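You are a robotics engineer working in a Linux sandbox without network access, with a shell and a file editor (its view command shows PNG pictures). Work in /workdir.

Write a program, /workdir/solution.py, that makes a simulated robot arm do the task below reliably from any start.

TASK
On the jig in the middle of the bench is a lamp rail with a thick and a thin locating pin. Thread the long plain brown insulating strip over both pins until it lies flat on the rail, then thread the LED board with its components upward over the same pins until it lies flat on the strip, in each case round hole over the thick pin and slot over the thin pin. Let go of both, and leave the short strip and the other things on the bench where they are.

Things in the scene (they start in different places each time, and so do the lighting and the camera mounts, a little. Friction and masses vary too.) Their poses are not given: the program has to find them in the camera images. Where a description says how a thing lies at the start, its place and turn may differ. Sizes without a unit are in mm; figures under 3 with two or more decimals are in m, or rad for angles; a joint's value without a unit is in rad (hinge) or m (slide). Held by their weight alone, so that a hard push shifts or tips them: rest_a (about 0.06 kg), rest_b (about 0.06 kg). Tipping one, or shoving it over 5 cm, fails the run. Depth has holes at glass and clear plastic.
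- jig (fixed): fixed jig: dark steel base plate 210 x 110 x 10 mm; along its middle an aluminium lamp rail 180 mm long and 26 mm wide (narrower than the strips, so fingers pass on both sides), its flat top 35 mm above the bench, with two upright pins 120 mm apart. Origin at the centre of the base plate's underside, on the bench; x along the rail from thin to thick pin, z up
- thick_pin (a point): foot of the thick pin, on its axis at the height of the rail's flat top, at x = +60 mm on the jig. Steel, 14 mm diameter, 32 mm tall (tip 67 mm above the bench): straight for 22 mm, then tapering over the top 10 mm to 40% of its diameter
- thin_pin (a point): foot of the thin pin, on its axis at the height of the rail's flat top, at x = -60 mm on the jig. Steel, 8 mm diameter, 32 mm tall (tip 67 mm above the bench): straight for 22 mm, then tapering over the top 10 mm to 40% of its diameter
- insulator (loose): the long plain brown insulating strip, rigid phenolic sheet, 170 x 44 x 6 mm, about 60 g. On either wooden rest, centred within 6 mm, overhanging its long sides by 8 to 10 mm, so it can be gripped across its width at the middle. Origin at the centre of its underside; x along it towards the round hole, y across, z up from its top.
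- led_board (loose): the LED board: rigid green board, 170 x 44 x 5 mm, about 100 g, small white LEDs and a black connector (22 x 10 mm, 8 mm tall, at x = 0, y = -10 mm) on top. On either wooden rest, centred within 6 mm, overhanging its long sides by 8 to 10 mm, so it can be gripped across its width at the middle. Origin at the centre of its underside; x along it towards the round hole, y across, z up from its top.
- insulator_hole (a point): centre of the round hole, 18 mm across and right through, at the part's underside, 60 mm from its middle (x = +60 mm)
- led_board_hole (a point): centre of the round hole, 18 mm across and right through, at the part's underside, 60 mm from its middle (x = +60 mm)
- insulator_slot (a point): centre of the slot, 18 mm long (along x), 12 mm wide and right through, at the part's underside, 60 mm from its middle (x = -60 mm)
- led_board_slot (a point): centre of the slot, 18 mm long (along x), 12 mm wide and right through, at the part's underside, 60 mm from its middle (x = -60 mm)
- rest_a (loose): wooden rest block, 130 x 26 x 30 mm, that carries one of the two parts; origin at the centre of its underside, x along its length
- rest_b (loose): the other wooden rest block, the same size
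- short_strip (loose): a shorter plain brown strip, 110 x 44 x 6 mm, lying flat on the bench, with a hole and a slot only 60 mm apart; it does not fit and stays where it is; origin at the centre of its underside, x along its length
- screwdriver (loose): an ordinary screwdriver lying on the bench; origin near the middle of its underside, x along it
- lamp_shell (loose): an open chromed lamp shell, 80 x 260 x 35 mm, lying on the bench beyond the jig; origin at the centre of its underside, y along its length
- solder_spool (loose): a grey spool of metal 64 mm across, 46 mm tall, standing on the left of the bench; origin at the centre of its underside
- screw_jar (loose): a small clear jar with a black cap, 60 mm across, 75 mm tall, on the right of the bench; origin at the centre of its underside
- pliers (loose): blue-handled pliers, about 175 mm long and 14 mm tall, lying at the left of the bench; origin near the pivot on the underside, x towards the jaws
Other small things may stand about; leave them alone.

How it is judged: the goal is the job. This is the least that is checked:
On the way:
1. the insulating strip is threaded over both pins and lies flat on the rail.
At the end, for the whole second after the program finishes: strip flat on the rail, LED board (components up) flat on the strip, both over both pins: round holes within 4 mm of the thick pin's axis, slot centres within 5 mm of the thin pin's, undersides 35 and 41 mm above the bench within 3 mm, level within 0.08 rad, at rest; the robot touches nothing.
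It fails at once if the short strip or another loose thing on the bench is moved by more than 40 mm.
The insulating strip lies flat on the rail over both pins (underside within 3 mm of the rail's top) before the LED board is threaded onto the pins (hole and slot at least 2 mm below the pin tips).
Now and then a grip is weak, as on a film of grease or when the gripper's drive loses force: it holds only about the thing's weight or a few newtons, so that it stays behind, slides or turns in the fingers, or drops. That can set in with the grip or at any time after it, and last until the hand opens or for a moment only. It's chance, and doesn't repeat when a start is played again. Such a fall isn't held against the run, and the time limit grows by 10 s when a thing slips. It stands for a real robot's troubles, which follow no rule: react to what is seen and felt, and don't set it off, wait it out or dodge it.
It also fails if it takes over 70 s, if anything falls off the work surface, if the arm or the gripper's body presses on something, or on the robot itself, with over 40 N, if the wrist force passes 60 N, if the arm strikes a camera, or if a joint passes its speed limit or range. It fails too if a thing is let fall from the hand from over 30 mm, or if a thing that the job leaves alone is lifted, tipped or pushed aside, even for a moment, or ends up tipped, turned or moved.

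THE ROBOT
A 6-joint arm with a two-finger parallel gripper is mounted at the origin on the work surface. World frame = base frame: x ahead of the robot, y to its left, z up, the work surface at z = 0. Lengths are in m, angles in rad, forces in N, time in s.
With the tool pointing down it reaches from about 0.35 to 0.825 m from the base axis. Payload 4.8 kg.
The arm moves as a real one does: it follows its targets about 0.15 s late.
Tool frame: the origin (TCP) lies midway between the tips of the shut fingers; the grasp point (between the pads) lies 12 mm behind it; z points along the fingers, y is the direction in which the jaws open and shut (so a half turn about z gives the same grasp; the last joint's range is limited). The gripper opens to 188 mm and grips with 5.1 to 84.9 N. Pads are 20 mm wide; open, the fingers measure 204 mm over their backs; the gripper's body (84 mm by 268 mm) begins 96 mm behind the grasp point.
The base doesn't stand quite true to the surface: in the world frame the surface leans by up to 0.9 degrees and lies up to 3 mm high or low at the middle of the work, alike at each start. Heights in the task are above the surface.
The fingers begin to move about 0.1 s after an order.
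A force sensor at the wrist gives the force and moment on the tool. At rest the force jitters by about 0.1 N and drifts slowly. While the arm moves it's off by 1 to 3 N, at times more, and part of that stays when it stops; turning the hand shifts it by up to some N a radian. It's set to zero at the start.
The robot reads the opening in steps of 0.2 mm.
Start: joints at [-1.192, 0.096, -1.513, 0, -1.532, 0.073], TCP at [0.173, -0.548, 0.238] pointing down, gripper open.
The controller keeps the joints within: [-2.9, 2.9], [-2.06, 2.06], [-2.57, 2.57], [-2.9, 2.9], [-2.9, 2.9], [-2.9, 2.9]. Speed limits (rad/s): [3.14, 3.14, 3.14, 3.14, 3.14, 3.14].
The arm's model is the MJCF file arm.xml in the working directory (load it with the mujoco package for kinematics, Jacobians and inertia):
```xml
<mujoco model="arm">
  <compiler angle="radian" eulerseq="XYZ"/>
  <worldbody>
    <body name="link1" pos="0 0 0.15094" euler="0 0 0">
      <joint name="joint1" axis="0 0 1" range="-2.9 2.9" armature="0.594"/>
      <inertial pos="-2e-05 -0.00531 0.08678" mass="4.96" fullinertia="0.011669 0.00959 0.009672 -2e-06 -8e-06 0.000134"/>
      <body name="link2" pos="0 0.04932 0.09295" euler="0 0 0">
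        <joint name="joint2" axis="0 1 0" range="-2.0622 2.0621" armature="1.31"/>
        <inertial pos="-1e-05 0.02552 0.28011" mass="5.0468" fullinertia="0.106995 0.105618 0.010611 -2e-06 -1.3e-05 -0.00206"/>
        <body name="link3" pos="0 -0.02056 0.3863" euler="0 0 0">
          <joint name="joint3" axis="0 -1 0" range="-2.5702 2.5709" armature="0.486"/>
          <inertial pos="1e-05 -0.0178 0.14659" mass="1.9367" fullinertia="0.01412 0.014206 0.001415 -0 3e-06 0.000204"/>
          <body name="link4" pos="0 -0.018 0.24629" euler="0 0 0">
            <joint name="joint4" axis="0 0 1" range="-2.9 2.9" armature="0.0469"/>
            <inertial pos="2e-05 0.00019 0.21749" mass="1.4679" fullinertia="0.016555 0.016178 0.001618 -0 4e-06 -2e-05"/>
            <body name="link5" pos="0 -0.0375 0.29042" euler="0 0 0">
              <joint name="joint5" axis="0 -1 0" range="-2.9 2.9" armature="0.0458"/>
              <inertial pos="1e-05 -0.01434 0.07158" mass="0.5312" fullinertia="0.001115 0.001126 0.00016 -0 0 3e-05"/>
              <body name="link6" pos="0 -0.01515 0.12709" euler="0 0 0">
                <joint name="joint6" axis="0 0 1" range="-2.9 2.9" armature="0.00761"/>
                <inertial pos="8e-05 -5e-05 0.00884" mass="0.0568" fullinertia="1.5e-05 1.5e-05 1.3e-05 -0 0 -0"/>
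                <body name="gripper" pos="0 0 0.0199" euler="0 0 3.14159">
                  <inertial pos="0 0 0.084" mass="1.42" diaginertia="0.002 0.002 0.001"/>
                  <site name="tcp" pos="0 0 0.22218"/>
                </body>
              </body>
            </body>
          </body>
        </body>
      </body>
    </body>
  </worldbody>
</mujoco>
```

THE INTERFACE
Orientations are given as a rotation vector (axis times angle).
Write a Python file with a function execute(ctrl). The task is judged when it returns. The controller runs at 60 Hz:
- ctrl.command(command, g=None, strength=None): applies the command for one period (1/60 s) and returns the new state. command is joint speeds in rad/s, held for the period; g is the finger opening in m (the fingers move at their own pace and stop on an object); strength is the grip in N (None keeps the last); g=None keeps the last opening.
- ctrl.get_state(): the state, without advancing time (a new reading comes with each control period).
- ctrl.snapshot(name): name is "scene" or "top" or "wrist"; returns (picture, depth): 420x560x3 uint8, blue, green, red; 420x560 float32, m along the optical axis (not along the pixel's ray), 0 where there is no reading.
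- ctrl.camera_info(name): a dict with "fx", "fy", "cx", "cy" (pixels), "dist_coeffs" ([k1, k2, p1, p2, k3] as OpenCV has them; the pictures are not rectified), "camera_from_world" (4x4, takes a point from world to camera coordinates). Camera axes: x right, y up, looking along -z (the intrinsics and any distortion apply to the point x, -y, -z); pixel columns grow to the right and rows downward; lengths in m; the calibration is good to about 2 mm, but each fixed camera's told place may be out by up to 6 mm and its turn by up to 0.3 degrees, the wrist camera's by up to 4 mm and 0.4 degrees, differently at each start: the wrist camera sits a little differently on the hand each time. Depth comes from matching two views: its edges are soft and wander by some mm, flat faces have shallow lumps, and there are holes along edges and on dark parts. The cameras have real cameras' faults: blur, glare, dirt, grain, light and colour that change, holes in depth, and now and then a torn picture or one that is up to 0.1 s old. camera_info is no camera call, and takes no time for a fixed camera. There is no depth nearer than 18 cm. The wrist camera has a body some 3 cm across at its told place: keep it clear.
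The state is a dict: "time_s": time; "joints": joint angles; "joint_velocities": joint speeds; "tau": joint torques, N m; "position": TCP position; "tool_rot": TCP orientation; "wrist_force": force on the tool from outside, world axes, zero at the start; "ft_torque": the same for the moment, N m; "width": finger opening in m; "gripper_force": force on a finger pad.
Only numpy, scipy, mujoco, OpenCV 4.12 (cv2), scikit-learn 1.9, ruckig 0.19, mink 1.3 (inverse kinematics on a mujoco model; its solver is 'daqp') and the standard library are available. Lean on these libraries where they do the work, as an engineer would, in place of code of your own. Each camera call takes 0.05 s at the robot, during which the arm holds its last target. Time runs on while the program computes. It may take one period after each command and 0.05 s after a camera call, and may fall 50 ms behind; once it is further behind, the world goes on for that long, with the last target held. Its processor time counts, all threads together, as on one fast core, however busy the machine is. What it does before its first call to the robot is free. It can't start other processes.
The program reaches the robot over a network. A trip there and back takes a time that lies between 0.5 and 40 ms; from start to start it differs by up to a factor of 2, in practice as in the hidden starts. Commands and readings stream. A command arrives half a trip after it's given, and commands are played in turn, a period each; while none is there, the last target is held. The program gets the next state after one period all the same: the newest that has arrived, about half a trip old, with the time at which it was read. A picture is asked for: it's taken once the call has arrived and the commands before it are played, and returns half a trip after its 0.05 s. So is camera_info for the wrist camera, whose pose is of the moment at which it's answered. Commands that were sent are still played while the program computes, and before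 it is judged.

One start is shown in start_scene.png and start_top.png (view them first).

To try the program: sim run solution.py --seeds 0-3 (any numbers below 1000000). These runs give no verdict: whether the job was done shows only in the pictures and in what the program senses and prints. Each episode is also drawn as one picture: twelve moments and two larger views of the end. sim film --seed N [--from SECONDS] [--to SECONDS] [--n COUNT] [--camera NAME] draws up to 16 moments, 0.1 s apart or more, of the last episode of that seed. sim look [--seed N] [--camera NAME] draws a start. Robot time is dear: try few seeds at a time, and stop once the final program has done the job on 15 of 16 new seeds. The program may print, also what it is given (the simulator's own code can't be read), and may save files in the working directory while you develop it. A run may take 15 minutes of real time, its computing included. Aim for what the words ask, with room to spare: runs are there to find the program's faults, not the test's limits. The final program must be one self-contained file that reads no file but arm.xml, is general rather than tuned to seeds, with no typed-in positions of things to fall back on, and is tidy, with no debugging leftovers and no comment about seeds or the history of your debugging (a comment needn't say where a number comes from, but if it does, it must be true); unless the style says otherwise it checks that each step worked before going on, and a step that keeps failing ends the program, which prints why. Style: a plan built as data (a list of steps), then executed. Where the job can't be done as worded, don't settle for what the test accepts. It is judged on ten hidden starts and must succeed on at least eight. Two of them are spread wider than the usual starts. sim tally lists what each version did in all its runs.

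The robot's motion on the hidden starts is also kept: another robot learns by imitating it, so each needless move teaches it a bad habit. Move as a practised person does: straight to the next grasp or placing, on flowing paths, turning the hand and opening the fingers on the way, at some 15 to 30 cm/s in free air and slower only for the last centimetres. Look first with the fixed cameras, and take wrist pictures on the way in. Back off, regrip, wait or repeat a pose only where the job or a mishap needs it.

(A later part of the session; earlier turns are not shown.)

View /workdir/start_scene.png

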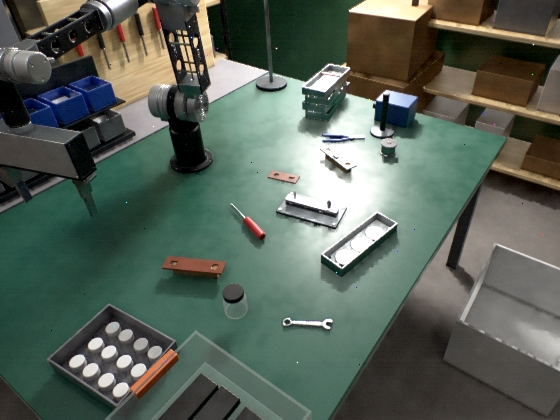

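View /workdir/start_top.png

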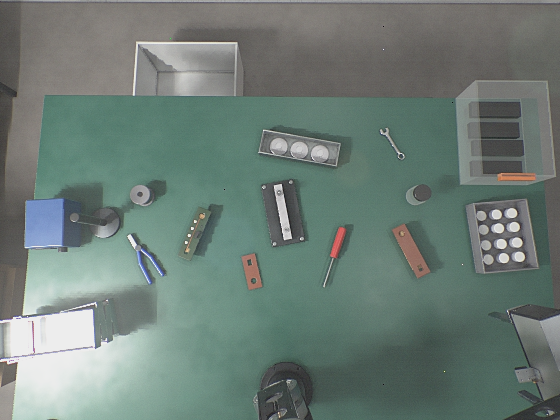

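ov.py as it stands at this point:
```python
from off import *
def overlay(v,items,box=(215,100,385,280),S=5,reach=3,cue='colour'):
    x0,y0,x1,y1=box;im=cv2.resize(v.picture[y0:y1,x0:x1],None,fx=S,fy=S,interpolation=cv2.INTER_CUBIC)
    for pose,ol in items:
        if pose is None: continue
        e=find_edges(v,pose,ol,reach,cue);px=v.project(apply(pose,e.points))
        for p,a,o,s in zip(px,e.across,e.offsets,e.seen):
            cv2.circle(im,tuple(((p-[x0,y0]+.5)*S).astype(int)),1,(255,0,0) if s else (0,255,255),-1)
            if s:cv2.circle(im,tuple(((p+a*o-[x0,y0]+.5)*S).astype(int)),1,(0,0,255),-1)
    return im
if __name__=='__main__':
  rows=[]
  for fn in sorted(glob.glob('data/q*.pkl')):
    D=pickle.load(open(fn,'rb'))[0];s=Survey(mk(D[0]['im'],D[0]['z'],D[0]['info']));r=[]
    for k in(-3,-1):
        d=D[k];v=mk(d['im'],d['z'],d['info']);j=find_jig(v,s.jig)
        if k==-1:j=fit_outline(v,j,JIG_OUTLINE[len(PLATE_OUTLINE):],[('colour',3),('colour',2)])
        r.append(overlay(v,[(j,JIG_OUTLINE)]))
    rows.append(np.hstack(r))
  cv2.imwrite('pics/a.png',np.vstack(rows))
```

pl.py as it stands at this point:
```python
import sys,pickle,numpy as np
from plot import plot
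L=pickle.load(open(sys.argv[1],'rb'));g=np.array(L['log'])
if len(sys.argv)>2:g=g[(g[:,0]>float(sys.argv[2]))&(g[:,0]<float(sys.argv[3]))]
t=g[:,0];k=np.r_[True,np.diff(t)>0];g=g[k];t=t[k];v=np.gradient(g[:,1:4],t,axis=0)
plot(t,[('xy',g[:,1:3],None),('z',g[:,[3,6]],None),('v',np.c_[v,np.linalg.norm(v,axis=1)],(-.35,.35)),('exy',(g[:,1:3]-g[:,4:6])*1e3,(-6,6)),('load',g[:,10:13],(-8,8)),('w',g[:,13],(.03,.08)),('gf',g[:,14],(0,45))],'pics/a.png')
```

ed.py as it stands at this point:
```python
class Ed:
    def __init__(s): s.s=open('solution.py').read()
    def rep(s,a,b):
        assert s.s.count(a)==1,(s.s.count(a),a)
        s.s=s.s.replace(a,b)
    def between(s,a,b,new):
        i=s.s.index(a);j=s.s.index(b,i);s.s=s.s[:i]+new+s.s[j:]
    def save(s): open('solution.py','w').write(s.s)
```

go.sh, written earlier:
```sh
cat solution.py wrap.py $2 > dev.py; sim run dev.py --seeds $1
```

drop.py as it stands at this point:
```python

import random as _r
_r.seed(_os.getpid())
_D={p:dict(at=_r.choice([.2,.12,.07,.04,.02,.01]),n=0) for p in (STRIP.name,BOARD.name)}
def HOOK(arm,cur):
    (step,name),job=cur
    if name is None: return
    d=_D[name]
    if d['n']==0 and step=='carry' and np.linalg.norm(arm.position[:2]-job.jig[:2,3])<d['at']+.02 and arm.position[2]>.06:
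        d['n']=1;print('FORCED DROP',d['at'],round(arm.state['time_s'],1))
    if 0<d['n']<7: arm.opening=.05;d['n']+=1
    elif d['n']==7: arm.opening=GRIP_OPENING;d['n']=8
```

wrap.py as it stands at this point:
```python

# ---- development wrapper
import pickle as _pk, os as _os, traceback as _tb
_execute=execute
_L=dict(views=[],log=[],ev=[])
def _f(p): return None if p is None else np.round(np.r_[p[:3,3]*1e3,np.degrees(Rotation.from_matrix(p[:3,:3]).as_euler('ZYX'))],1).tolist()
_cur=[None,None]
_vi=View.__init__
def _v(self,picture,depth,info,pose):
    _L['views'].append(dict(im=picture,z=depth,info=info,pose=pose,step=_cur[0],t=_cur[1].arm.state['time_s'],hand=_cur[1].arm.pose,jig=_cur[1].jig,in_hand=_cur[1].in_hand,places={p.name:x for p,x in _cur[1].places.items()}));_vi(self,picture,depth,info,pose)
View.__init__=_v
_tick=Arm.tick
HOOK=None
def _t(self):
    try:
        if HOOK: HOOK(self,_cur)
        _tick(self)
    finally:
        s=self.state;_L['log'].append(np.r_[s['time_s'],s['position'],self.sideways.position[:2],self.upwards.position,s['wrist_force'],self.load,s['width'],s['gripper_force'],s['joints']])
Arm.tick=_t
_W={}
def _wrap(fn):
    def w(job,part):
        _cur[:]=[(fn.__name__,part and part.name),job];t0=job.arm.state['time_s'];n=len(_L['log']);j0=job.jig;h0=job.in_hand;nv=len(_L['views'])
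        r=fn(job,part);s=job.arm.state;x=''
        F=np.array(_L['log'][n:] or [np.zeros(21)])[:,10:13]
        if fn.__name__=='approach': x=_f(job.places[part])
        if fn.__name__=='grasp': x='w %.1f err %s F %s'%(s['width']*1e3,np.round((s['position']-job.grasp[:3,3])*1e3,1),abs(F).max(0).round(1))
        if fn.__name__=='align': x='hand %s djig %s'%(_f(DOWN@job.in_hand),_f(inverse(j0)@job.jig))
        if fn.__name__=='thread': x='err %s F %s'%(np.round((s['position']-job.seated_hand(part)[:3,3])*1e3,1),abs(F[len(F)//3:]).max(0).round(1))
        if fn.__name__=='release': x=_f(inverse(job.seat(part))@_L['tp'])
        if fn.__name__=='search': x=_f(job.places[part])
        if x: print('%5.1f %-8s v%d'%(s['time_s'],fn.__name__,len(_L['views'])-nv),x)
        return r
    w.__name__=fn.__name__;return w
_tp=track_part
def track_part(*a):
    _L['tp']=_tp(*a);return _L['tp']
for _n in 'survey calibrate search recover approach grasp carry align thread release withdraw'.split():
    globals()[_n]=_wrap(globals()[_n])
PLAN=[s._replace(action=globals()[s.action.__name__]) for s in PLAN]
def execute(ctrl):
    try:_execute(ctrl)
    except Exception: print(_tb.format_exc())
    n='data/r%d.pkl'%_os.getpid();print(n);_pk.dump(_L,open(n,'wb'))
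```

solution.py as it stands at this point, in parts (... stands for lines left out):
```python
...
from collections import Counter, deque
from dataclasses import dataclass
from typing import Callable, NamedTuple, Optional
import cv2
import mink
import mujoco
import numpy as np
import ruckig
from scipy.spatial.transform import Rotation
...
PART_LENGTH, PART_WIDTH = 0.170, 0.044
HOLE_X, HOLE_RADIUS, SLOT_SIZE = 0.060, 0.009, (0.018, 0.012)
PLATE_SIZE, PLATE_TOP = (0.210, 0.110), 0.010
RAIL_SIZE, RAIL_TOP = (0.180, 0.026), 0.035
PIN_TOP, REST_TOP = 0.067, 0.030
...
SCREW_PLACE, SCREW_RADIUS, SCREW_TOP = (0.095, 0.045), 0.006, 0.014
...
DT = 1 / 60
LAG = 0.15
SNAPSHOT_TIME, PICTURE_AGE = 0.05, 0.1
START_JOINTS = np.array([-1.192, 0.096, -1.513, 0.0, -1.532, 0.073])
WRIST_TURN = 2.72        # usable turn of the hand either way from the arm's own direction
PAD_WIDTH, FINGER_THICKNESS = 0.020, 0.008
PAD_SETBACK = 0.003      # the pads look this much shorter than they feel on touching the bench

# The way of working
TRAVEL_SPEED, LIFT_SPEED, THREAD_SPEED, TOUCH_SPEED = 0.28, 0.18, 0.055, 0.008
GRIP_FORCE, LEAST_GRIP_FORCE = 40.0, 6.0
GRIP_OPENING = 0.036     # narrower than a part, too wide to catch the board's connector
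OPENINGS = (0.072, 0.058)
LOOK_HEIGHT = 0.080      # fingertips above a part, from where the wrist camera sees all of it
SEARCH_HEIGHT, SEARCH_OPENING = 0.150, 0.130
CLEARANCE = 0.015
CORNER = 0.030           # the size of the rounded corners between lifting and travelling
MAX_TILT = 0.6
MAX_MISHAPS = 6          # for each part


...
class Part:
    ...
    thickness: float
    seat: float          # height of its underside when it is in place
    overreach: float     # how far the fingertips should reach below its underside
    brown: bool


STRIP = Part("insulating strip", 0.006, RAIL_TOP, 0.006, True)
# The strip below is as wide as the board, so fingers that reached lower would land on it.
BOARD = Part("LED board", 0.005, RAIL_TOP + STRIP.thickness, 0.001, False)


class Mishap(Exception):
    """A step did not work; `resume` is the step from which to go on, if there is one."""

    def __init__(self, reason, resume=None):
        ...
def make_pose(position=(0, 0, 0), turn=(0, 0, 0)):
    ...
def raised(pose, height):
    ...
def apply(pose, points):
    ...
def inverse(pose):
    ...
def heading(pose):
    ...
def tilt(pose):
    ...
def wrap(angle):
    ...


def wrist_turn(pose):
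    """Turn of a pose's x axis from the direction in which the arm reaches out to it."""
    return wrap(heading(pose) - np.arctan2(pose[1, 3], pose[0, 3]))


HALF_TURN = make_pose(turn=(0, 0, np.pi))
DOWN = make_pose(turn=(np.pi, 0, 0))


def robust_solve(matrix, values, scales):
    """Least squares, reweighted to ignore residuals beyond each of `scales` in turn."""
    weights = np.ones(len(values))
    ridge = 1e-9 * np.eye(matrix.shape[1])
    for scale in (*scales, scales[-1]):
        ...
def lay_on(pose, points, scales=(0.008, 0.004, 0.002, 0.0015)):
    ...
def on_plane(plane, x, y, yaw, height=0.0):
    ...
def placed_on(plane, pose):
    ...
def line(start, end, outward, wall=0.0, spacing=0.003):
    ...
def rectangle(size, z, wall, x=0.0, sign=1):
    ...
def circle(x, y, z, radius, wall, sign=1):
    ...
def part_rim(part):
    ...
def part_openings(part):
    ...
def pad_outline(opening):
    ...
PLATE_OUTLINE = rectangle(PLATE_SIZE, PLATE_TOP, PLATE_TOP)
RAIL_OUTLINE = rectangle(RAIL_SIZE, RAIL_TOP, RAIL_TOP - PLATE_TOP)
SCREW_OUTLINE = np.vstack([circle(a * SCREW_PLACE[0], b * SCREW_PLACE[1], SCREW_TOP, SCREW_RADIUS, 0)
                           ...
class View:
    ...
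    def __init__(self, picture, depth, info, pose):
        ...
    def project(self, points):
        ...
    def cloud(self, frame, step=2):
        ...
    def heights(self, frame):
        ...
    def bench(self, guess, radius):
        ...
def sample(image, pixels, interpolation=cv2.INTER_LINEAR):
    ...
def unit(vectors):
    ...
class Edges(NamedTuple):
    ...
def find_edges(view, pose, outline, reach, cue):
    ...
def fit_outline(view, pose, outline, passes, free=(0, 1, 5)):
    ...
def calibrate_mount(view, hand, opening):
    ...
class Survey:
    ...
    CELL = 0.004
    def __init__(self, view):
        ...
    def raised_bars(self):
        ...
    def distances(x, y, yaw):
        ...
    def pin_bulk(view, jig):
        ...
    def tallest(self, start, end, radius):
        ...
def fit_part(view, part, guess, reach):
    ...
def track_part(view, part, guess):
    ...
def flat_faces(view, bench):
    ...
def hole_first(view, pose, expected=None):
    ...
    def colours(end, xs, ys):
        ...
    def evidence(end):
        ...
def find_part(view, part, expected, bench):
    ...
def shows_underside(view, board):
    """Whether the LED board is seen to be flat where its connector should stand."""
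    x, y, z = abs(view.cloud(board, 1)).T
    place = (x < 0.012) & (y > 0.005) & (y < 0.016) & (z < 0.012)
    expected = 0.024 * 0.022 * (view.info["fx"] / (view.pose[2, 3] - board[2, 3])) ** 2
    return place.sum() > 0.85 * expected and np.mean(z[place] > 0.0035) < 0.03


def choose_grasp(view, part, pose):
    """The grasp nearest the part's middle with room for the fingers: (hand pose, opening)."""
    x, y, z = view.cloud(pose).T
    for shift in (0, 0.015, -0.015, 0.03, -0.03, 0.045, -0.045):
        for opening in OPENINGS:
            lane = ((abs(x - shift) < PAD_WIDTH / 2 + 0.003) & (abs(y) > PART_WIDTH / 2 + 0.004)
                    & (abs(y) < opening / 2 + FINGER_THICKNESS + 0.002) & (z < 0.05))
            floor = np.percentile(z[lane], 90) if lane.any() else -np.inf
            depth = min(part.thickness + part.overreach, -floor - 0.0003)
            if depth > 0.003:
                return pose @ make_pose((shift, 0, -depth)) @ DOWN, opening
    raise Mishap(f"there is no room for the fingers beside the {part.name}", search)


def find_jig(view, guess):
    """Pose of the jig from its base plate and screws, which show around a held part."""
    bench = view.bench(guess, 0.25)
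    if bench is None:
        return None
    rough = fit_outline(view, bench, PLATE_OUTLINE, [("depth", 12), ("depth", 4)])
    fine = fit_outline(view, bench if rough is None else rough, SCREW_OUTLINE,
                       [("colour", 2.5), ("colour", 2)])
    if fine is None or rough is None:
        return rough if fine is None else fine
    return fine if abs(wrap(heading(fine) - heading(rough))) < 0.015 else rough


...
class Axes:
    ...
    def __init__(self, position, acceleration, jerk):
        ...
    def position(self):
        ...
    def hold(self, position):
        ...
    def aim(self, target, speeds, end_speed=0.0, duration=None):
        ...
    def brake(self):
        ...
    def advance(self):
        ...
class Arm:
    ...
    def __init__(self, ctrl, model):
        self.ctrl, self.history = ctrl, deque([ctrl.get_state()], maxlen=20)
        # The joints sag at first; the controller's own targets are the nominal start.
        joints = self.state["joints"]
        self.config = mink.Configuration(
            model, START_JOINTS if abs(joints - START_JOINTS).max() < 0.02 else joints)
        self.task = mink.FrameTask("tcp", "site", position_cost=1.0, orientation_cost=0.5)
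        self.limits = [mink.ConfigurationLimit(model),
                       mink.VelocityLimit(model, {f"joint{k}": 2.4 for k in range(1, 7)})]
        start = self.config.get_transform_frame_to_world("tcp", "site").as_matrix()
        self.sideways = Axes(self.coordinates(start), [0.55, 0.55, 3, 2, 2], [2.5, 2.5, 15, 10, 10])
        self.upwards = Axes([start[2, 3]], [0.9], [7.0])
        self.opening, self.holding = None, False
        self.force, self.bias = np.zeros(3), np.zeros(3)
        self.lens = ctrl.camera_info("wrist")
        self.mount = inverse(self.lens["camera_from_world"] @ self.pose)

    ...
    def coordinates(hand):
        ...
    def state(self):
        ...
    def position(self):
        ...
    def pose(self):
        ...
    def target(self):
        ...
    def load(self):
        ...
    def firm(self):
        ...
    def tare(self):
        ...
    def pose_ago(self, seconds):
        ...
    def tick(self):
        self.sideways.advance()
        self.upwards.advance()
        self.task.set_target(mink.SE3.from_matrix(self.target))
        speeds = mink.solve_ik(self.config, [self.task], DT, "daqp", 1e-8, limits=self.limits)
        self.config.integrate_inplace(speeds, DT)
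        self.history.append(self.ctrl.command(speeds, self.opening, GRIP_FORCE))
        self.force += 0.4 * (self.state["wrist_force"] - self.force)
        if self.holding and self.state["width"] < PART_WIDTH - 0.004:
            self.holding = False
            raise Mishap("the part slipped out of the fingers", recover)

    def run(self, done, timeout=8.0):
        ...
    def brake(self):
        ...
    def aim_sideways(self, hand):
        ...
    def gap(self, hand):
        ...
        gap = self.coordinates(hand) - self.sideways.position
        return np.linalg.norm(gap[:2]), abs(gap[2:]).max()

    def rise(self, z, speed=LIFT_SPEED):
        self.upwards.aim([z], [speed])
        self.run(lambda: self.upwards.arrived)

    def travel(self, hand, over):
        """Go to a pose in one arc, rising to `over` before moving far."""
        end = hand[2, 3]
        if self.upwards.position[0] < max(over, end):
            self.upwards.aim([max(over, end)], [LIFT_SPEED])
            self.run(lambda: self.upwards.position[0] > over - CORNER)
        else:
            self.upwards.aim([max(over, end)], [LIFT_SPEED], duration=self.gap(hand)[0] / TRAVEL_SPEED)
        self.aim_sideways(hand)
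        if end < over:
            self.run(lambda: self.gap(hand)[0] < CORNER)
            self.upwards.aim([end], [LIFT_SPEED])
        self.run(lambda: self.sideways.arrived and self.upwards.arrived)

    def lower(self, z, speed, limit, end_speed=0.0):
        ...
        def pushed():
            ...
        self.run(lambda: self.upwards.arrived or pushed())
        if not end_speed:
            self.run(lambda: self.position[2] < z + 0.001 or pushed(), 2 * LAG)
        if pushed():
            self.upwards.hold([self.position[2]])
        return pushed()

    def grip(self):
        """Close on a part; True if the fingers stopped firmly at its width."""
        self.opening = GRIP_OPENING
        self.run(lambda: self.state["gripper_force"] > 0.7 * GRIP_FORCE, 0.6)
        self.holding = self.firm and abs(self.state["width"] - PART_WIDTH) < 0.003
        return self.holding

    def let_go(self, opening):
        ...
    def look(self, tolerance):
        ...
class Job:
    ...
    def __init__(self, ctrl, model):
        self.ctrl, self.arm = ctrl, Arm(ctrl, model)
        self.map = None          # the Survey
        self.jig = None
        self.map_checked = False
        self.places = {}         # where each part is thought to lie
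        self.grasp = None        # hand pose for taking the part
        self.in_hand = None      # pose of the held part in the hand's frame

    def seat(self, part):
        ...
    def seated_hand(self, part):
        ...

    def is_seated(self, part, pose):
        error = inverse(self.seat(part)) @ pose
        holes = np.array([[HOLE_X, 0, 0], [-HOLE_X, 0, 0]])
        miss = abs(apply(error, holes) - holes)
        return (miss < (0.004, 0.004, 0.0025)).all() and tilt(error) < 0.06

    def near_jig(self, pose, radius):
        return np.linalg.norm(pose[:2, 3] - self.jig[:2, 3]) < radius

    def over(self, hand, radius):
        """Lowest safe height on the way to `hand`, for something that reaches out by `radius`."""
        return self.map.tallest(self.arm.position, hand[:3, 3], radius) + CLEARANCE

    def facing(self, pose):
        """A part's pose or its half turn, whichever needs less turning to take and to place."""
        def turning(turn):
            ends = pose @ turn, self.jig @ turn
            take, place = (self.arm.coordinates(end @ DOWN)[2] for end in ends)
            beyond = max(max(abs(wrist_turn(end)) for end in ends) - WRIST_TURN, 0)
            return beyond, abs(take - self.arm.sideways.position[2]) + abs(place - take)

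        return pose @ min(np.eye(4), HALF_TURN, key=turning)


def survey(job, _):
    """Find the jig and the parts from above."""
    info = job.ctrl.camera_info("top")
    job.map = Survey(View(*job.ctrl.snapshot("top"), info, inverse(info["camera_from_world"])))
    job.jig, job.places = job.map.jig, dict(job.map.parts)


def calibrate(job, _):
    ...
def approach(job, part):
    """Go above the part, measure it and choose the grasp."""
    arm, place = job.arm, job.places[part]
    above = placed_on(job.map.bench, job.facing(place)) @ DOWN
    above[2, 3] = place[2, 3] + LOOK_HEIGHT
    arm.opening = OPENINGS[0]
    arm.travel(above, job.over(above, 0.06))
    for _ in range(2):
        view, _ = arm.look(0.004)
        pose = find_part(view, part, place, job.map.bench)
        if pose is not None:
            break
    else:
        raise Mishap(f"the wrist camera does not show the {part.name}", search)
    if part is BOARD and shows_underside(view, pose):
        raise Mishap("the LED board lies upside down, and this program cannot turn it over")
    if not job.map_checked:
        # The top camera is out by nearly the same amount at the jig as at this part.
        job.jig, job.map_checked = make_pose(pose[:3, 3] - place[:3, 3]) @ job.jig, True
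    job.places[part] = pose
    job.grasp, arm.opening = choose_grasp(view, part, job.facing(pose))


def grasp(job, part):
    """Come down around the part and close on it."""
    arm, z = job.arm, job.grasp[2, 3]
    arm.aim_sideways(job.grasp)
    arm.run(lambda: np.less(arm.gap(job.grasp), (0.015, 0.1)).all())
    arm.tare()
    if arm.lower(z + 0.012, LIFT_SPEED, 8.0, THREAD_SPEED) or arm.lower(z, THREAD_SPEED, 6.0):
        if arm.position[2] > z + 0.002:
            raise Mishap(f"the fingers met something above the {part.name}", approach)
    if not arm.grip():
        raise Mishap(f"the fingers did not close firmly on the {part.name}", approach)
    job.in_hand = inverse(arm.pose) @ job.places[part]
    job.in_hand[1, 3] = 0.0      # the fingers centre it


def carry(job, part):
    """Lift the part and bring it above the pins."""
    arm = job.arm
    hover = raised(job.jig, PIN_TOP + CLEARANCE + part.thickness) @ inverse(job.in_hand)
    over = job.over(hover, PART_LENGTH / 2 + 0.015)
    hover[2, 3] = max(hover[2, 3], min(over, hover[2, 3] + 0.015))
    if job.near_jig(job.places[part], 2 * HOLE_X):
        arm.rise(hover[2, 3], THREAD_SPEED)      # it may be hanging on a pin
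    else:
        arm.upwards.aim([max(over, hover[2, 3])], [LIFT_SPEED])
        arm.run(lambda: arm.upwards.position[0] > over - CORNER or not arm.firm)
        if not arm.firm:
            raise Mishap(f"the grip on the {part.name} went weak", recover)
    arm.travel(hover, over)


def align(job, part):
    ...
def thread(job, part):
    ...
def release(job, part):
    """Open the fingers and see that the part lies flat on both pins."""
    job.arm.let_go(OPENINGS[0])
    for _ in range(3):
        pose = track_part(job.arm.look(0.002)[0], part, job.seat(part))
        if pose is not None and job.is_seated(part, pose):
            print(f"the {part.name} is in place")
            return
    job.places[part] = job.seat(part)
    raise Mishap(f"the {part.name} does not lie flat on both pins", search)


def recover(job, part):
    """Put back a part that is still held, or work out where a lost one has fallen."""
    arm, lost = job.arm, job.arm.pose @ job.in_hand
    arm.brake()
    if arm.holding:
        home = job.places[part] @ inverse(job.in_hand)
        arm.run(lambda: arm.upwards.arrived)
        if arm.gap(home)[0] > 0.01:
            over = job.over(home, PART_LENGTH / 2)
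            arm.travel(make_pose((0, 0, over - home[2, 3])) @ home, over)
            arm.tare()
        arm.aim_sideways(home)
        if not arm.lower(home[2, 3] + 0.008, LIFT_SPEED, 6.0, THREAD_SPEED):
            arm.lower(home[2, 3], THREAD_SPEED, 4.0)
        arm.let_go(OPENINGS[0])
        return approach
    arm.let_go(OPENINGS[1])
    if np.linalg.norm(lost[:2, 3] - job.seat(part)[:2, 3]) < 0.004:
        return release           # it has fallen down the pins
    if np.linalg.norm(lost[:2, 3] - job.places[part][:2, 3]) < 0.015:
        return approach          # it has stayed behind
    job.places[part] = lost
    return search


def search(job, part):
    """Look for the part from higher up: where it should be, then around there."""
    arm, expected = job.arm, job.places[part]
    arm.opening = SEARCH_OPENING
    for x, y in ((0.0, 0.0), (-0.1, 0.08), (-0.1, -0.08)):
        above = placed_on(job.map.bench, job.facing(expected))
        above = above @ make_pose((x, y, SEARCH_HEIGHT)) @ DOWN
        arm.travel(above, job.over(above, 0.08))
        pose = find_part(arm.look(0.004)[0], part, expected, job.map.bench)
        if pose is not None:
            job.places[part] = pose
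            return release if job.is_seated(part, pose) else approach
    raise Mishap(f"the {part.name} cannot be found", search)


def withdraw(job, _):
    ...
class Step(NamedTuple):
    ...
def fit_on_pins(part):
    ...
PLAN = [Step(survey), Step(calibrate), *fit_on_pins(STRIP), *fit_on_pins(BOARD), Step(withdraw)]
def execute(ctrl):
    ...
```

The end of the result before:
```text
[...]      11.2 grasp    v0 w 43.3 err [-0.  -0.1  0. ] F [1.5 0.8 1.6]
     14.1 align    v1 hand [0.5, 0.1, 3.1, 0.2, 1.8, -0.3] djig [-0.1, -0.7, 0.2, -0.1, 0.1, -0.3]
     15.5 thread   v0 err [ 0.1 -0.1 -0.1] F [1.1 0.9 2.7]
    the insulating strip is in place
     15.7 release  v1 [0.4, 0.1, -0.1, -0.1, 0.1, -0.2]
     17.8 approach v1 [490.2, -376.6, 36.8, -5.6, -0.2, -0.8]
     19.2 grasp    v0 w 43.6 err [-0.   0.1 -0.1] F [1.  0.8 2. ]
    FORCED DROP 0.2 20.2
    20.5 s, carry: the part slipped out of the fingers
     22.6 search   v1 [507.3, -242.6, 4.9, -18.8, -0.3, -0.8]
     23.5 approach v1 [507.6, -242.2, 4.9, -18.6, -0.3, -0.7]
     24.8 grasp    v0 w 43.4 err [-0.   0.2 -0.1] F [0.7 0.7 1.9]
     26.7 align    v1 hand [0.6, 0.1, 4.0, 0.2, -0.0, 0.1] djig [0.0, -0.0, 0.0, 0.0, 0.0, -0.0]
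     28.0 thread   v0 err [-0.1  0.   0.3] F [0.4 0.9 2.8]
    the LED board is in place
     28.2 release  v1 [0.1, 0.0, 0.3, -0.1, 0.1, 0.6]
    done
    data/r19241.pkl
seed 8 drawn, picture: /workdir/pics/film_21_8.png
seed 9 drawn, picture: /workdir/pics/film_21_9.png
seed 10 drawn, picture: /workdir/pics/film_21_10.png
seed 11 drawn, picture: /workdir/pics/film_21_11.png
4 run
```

```bash
cd /workdir; cat > o4.py <<'E'
from ov import *
import sys
ims=[]
for a in sys.argv[1:]:
    fn,t=a.split(':');L=pickle.load(open('data/r%s.pkl'%fn,'rb'));d=min(L['views'],key=lambda d:abs(d['t']-float(t)))
    v=View(d['im'],d['z'],d['info'],d['pose']);g=placed_on(d['jig'],d['hand'])
    c=lambda x:cv2.resize(x[110:280,225:385],None,fx=3,fy=3,interpolation=cv2.INTER_CUBIC)
    ims.append(np.vstack([c(d['im']),c(cv2.applyColorMap(np.clip((v.heights(g)+.003)/.05*255,0,255).astype(np.uint8),cv2.COLORMAP_TURBO))]))
cv2.imwrite('pics/b.png',np.hstack(ims))
E
python o4.py 19235:10.2 19237:10.8 19237:28.1 19239:24.2; python pl.py data/r19237.pkl 10 33
```

View /workdir/pics/b.png

View /workdir/pics/a.png

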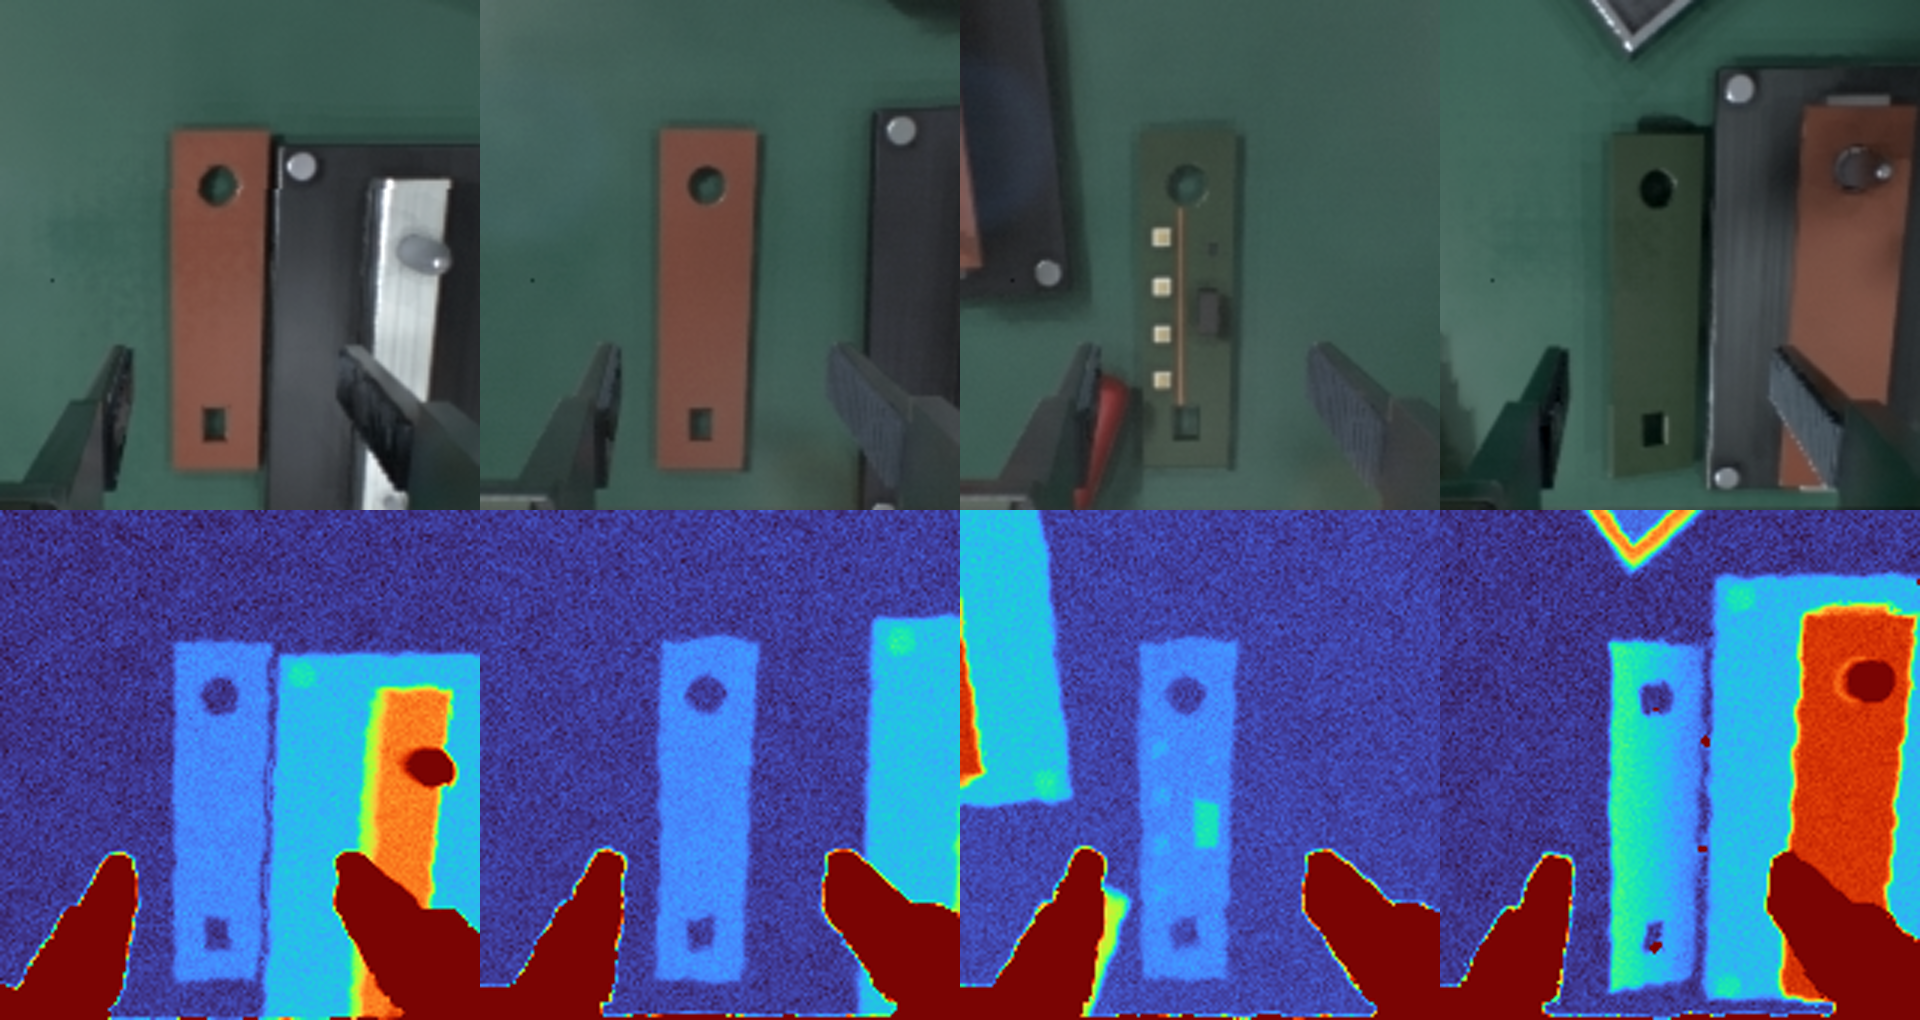

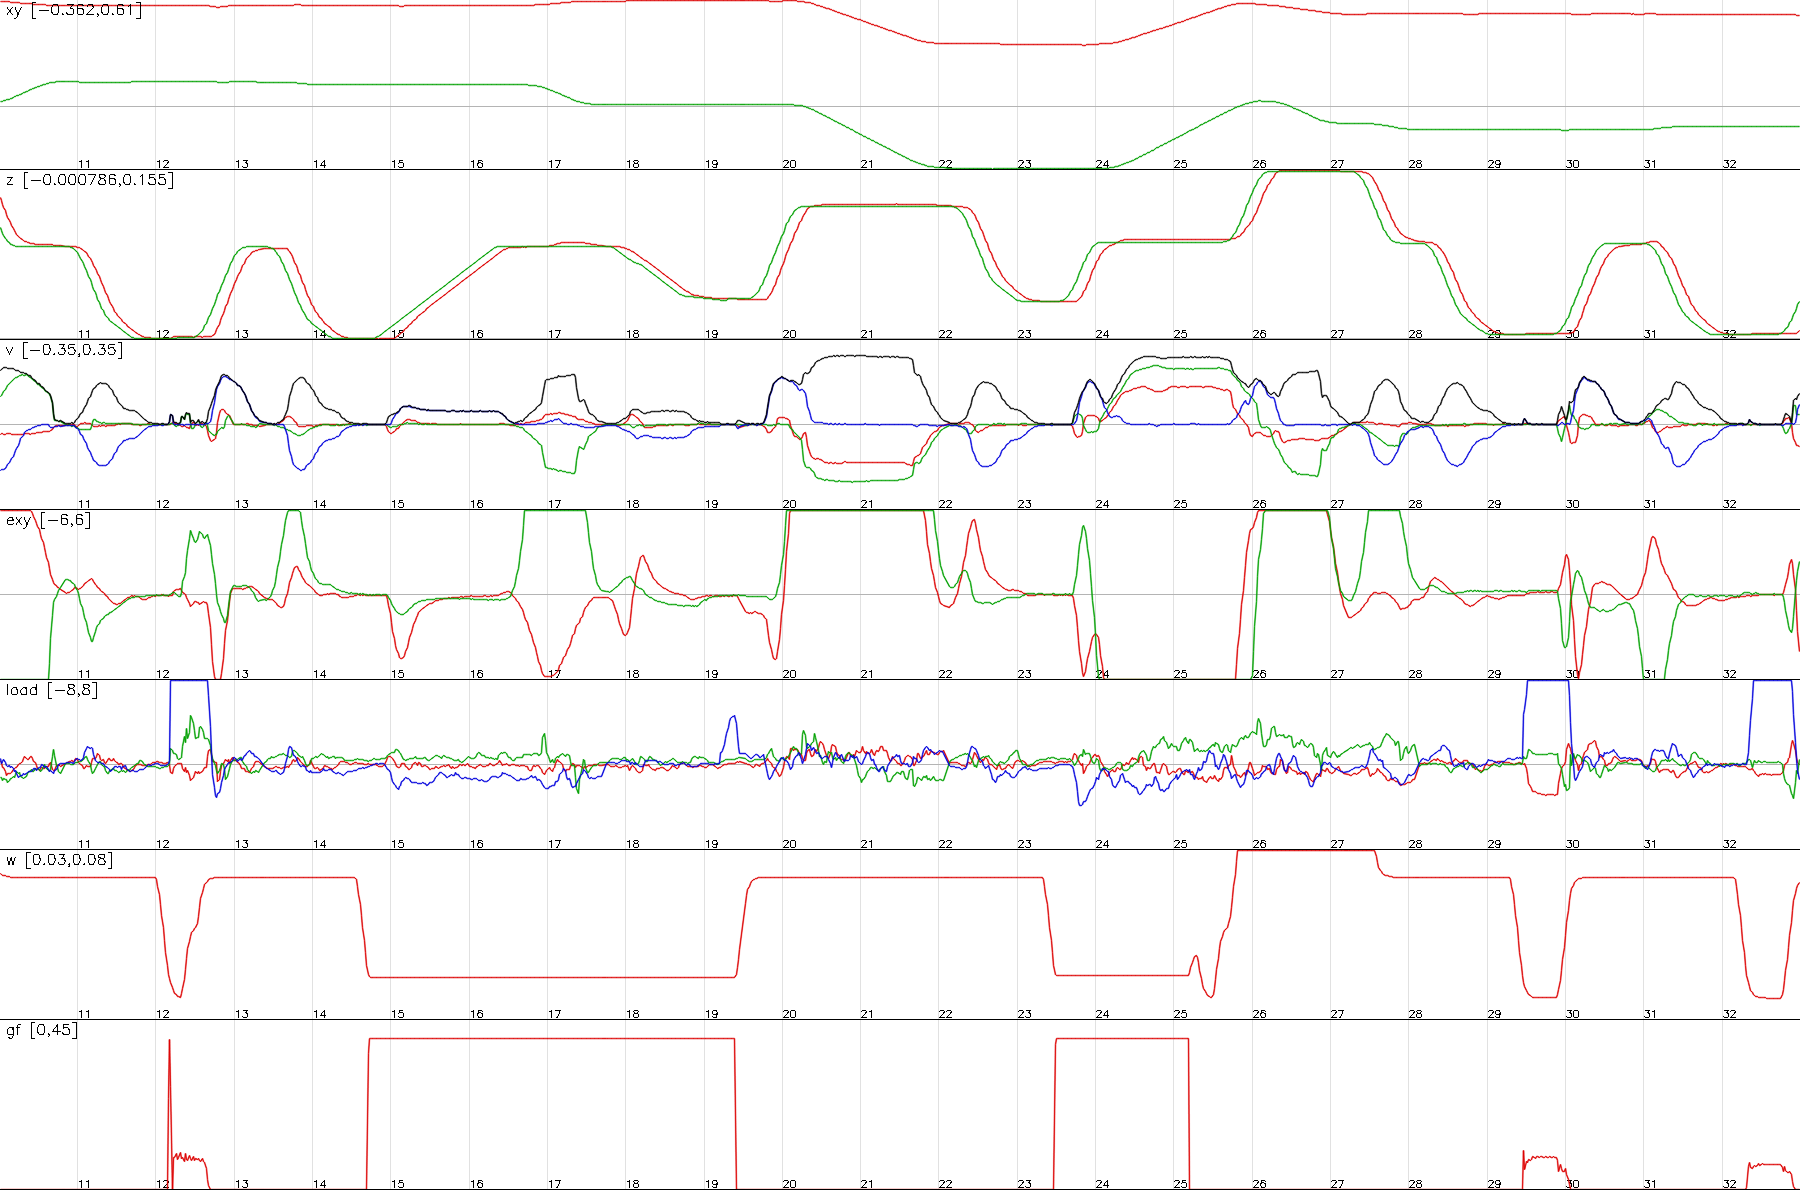

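```bash
cd /workdir; python - <<'E'
from ed import Ed
e=Ed()
e.between("GRIP_OPENING = 0.036","LOOK_HEIGHT",'''SQUEEZE = 0.008          # empty fingers stop this far inside the part, clear of the connector
OPENING, NARROW_OPENING, FULL_OPENING = 0.072, 0.058, 0.188
''')
e.rep("0.001, False","0.002, False")
e.rep("so fingers that reached lower would land on it","so fingers that reached lower would land on it")
e.rep("HALF_TURN = make_pose(turn=(0, 0, np.pi))\n","HALF_TURN = make_pose(turn=(0, 0, np.pi))\nQUARTER_TURN = make_pose(turn=(0, 0, np.pi / 2))\n")
e.between("def choose_grasp","def find_jig",'''class Grasp(NamedTuple):
    hand: np.ndarray
    width: float
    opening: float
    on_floor: bool           # the fingertips must go down until they touch what lies below


def choose_grasp(view, part, across, along):
    """A grasp with room for the fingers: across the part near its middle, or else by its ends.

    `across` and `along` lie on the part's top face, with y in the direction of closing.
    """
    choices = [(across, shift, PART_WIDTH, opening, part.thickness + part.overreach)
               for shift in (0, 0.015, -0.015, 0.03, -0.03, 0.045, -0.045)
               for opening in (OPENING, NARROW_OPENING)]
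    choices.append((along, 0, PART_LENGTH, FULL_OPENING, part.thickness))
    cloud = view.cloud(across)
    cloud = apply(across, cloud[(abs(cloud) < (0.12, 0.06, 0.05)).all(axis=1)])
    for frame, shift, width, opening, depth in choices:
        x, y, z = apply(inverse(frame), cloud).T
        lanes = [z[(abs(x - shift) < PAD_WIDTH / 2 + 0.003) & (side * y > width / 2 + 0.004)
                   & (side * y < opening / 2 + FINGER_THICKNESS + 0.002)] for side in (-1, 1)]
        room = min((-np.percentile(lane, 85) for lane in lanes if len(lane) > 3), default=np.inf)
        if room > 0.0033:
            hand = frame @ make_pose((shift, 0, -min(depth, room))) @ DOWN
            return Grasp(hand, width, opening, room < depth + 0.002)
    raise Mishap(f"there is no room for the fingers around the {part.name}", search)


''')
e.rep("        self.opening, self.holding = None, False\n","""        self.opening = None
        self.next_opening = None         # (opening, height above which it is safe to take it)
        self.holding = 0.0               # width of the part in the hand
""")
e.rep('''        self.sideways.advance()
        self.upwards.advance()
''','''        self.sideways.advance()
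        self.upwards.advance()
        if self.next_opening and self.position[2] > self.next_opening[1]:
            self.opening, self.next_opening = self.next_opening[0], None
''')
e.rep('''        if self.holding and self.state["width"] < PART_WIDTH - 0.004:
            self.holding = False''','''        if self.state["width"] < self.holding - SQUEEZE / 2:
            self.holding = 0.0''')
e.rep('''    def travel(self, hand, over):
        """Go to a pose in one arc, rising to `over` before moving far."""
        end = hand[2, 3]
''','''    def travel(self, hand, over, opening=None):
        """Go to a pose in one arc, rising to `over` before moving far or setting the fingers."""
        end = hand[2, 3]
        if opening is not None:
            self.next_opening = opening, over - CLEARANCE
''')
e.between("    def grip(self):","    def look(",'''    def grip(self, width):
        """Close on a part; True if the fingers stopped firmly at its width."""
        self.opening = width - SQUEEZE
        self.run(lambda: self.state["gripper_force"] > 0.7 * GRIP_FORCE, 0.6)
        if self.firm and abs(self.state["width"] - width) < 0.003:
            self.holding = width
        return self.holding > 0

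    def let_go(self, grasp):
        self.opening, self.holding = grasp.opening, 0.0
        self.run(lambda: self.state["width"] > grasp.width + 0.005, 1.0)

''')
e.rep("self.grasp = None        # hand pose for taking the part","self.grasp = None        # the Grasp in use")
e.between("    def near_jig","    def over",'''    def is_on_a_pin(self, pose):
        holes, pins = (apply(frame, np.array([[HOLE_X, 0, 0], [-HOLE_X, 0, 0]]))[:, :2]
                       for frame in (pose, self.jig))
        return np.linalg.norm(holes[:, None] - pins, axis=-1).min() < 0.02

''')
e.between("    def facing","def survey(job",'''    def facing(self, pose, turn=np.eye(4)):
        """`pose @ turn` or its half turn, whichever needs less turning to take and to place."""
        def turning(option):
            ends = pose @ option, self.jig @ option
            take, place = (self.arm.coordinates(end @ DOWN)[2] for end in ends)
            beyond = max(max(abs(wrist_turn(end)) for end in ends) - WRIST_TURN, 0)
            return beyond, abs(take - self.arm.sideways.position[2]) + abs(place - take)

        return pose @ min(turn, turn @ HALF_TURN, key=turning)


''')
e.rep('''    arm.opening = OPENINGS[0]
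    arm.travel(above, job.over(above, 0.06))''','''    arm.travel(above, job.over(above, 0.06), OPENING)''')
e.rep("    job.grasp, arm.opening = choose_grasp(view, part, job.facing(pose))","    job.grasp = choose_grasp(view, part, job.facing(pose), job.facing(pose, QUARTER_TURN))")
e.between("    arm, z = job.arm, job.grasp[2, 3]","    job.in_hand = inverse(arm.pose)",'''    arm, (hand, width, opening, on_floor) = job.arm, job.grasp
    z = hand[2, 3]
    arm.opening, arm.next_opening = opening, None
    arm.aim_sideways(hand)
    arm.run(lambda: np.less(arm.gap(hand), (0.015, 0.1)).all())
    arm.tare()
    touched = arm.lower(z + 0.012, LIFT_SPEED, 8.0, THREAD_SPEED)
    if on_floor:
        touched = (touched or arm.lower(z + 0.002, THREAD_SPEED, 5.0, TOUCH_SPEED)
                   or arm.lower(z - 0.004, TOUCH_SPEED, 2.5))
    else:
        touched = touched or arm.lower(z, THREAD_SPEED, 6.0)
    if touched and arm.position[2] > z + 0.003:
        raise Mishap(f"the fingers met something above the {part.name}", approach)
    if not arm.grip(width):
        arm.let_go(job.grasp)
        raise Mishap(f"the fingers did not close firmly on the {part.name}", approach)
''')
e.rep('''    if job.near_jig(job.places[part], 2 * HOLE_X):
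        arm.rise(hover[2, 3], THREAD_SPEED)      # it may be hanging on a pin''','''    if job.is_on_a_pin(job.places[part]):
        arm.rise(hover[2, 3], THREAD_SPEED)''')
e.rep("job.arm.let_go(OPENINGS[0])","job.arm.let_go(job.grasp)")
e.rep("arm.let_go(OPENINGS[0])","arm.let_go(job.grasp)")
e.rep("arm.let_go(OPENINGS[1])","arm.let_go(job.grasp)")
e.rep("    arm.opening = SEARCH_OPENING\n","")
e.rep("arm.travel(above, job.over(above, 0.08))","arm.travel(above, job.over(above, 0.1), FULL_OPENING)")
e.rep("SEARCH_HEIGHT, SEARCH_OPENING = 0.150, 0.130","SEARCH_HEIGHT = 0.150")
e.save()
E
sed -i 's/job.grasp\[:3,3\]/job.grasp.hand[:3,3]/' wrap.py
python - <<'E'
s=open('/workdir/drop.py').read()
s=s.replace("arm.opening=.05","arm.opening=job.grasp.width+.006").replace("GRIP_OPENING","job.grasp.width-SQUEEZE")
s=s.replace("    d=_D[name]\n","    d=_D[name]\n    if name==STRIP.name and job.map.parts[STRIP][1,3]>.3: d['at']=.12\n")
open('/workdir/drop.py','w').write(s)
E
sh go.sh 8,9,12,13 drop.py
```

```text
seed 8: ran (32.02 s, 0.18 s of it while the program computed)
  peaks (forces smoothed over 0.04 s; joint_speed as a share of its limit): {'wrist_N': 3.03, 'joint_speed': 0.32}
  printed:
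      4.4 approach v1 [567.8, 325.5, 30.5, -19.8, -0.2, -1.0]
      5.8 grasp    v0 w 43.6 err [ 0.  -0.2 -0.1] F [1.2 1.  2.1]
    FORCED DROP 0.12 7.5
    7.8 s, carry: the part slipped out of the fingers
    11.9 s, search: the insulating strip cannot be found
    15.8 s, search: the insulating strip cannot be found
    19.7 s, search: the insulating strip cannot be found
     20.9 search   v1 [395.2, 458.7, 2.3, 54.4, -0.5, -1.3]
    23.4 s, approach: the wrist camera does not show the insulating strip
    26.8 s, search: the insulating strip cannot be found
    30.7 s, search: the insulating strip cannot be found
    giving up: the insulating strip cannot be found
    data/r25615.pkl
seed 9: ran (41.53 s, 0.13 s of it while the program computed)
  peaks (forces smoothed over 0.04 s; joint_speed as a share of its limit): {'wrist_N': 7.21, 'joint_speed': 0.54}
  printed:
      4.5 approach v1 [477.1, 363.4, 30.3, 21.1, -0.0, -1.0]
      5.9 grasp    v0 w 43.6 err [-0.  -0.1 -0.1] F [0.8 1.5 2.3]
    FORCED DROP 0.12 7.6
    7.9 s, carry: the part slipped out of the fingers
    12.0 s, search: the insulating strip cannot be found
    15.9 s, search: the insulating strip cannot be found
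    19.8 s, search: the insulating strip cannot be found
     23.7 search   v3 [576.0, 77.0, 10.2, 18.7, -0.1, -13.8]
     25.0 approach v1 [575.2, 77.2, 9.8, 18.7, -0.1, -14.3]
     28.4 grasp    v0 w 169.5 err [-0.2 -0.  -4.2] F [2.6 3.  1.7]
     30.0 align    v1 hand [-0.0, 0.4, 9.6, 89.5, 0.3, 0.1] djig [2.1, -1.4, 0.3, -0.0, 0.2, -0.0]
     31.4 thread   v0 err [-0.1 -0.2  1.3] F [0.6 0.5 2.8]
    the insulating strip is in place
     31.6 release  v1 [0.7, -0.2, -0.8, 0.2, 0.1, -0.3]
     34.3 approach v1 [356.0, -361.3, 39.8, -37.4, -0.7, -0.4]
     35.6 grasp    v0 w 43.4 err [-0.   0.1 -0.1] F [0.8 0.9 1.5]
    FORCED DROP 0.07 37.7
    38.0 s, carry: the part slipped out of the fingers
     39.0 search   v1 [616.4, -89.4, 12.7, 13.8, -0.5, 15.7]
    40.2 s, approach: the LED board lies upside down, and this program cannot turn it over
    giving up: the LED board lies upside down, and this program cannot turn it over
    data/r25614.pkl
seed 12: ran (33.15 s, 0.14 s of it while the program computed)
  peaks (forces smoothed over 0.04 s; joint_speed as a share of its limit): {'wrist_N': 17.11, 'joint_speed': 0.46}
  printed:
      2.8 approach v1 [490.1, -148.3, 39.1, -3.3, -0.0, -0.6]
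      4.2 grasp    v0 w 43.6 err [-0.2 -0.6 -0. ] F [0.8 1.3 1.9]
    FORCED DROP 0.07 5.3
    5.6 s, carry: the part slipped out of the fingers
      9.2 search   v3 [612.1, -125.4, 9.2, -22.4, -0.3, -0.8]
     10.4 approach v1 [612.5, -124.7, 9.0, -22.3, -0.4, -0.9]
     13.8 grasp    v0 w 169.5 err [ 0.1  0.  -4.1] F [2.3 1.7 2.4]
     15.4 align    v1 hand [0.6, 1.3, 8.6, 89.9, -0.2, 0.2] djig [0.8, 0.5, -1.0, -0.0, 0.0, -0.1]
     16.9 thread   v0 err [-0.  -0.1 -0.7] F [1.  0.9 2.8]
    the insulating strip is in place
     17.2 release  v1 [-0.9, -0.1, -0.6, 0.1, 0.1, 0.1]
     19.8 approach v1 [503.9, 337.4, 31.2, 20.7, 0.2, -0.2]
     21.1 grasp    v0 w 43.3 err [ 0.1 -0.4 -0.1] F [1.1 1.  1.8]
    FORCED DROP 0.04 23.3
    23.6 s, carry: the part slipped out of the fingers
     24.6 search   v1 [659.8, 55.8, 6.4, -19.8, -0.3, -0.3]
     25.8 approach v1 [658.6, 55.7, 5.7, -19.9, -0.3, -0.5]
     27.8 grasp    v0 w 43.4 err [-0.3 -0.  -4.3] F [1.1 2.2 2.1]
     29.5 align    v1 hand [0.7, 0.7, 7.7, 0.0, 0.0, 0.7] djig [-1.8, 0.0, -0.1, 0.0, 0.0, 0.1]
     31.0 thread   v0 err [-0.2 -0.1  0.2] F [0.7 0.8 1. ]
    the LED board is in place
     31.2 release  v1 [-0.1, -0.1, -0.2, -0.1, 0.3, 0.4]
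    done
    data/r25616.pkl
seed 13: ran (34.86 s, 0.13 s of it while the program computed)
  peaks (forces smoothed over 0.04 s; joint_speed as a share of its limit): {'wrist_N': 5.38, 'joint_speed': 0.56}
  printed:
      2.8 approach v1 [567.4, -211.1, 37.0, -52.4, -0.9, -0.7]
      4.2 grasp    v0 w 43.6 err [-0.1 -0.1 -0. ] F [1.4 1.2 2.4]
    FORCED DROP 0.07 5.6
    5.9 s, carry: the part slipped out of the fingers
      6.9 search   v1 [562.5, -95.0, 5.5, -13.3, -0.5, -0.9]
      8.1 approach v1 [563.5, -94.2, 5.3, -13.4, -0.5, -0.8]
      9.9 grasp    v0 w 43.6 err [ 1.9  4.3 -1.6] F [1.1 4.8 4.9]
     11.7 align    v1 hand [-0.9, 0.2, 6.5, 0.2, 0.1, -0.5] djig [0.1, -1.3, -0.6, -0.3, 0.2, -0.4]
     13.2 thread   v0 err [-0.1 -0.1  0.3] F [0.3 0.5 3. ]
    the insulating strip is in place
     13.4 release  v1 [-0.0, -0.2, 0.2, 0.1, 0.0, -0.3]
     15.5 approach v1 [452.8, 282.4, 28.9, -135.7, -0.3, 0.5]
     16.9 grasp    v0 w 43.6 err [ 0.  -0.4 -0.1] F [0.8 1.1 1.2]
    FORCED DROP 0.12 18.5
    18.8 s, carry: the part slipped out of the fingers
     22.8 search   v1 [577.0, 140.6, 0.7, 157.0, 0.5, 1.4]
     26.1 approach v1 [579.3, 139.0, 1.2, 157.0, 0.2, 0.7]
     27.8 grasp    v0 w 43.4 err [ 0.1 -0.1 -1.4] F [2.5 1.1 5.4]
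     31.3 align    v1 hand [0.1, 0.1, 5.9, 0.1, 0.1, 0.5] djig [-0.1, -0.2, -0.1, 0.1, 0.0, -0.0]
     32.7 thread   v0 err [-0.1  0.   0.8] F [0.9 0.6 2.7]
    the LED board is in place
     32.9 release  v1 [0.4, -0.2, 0.7, 0.0, -0.1, 0.4]
    done
    data/r25619.pkl
seed 8 drawn, picture: /workdir/pics/film_25_8.png
seed 9 drawn, picture: /workdir/pics/film_25_9.png
seed 12 drawn, picture: /workdir/pics/film_25_12.png
seed 13 drawn, picture: /workdir/pics/film_25_13.png
4 run
```

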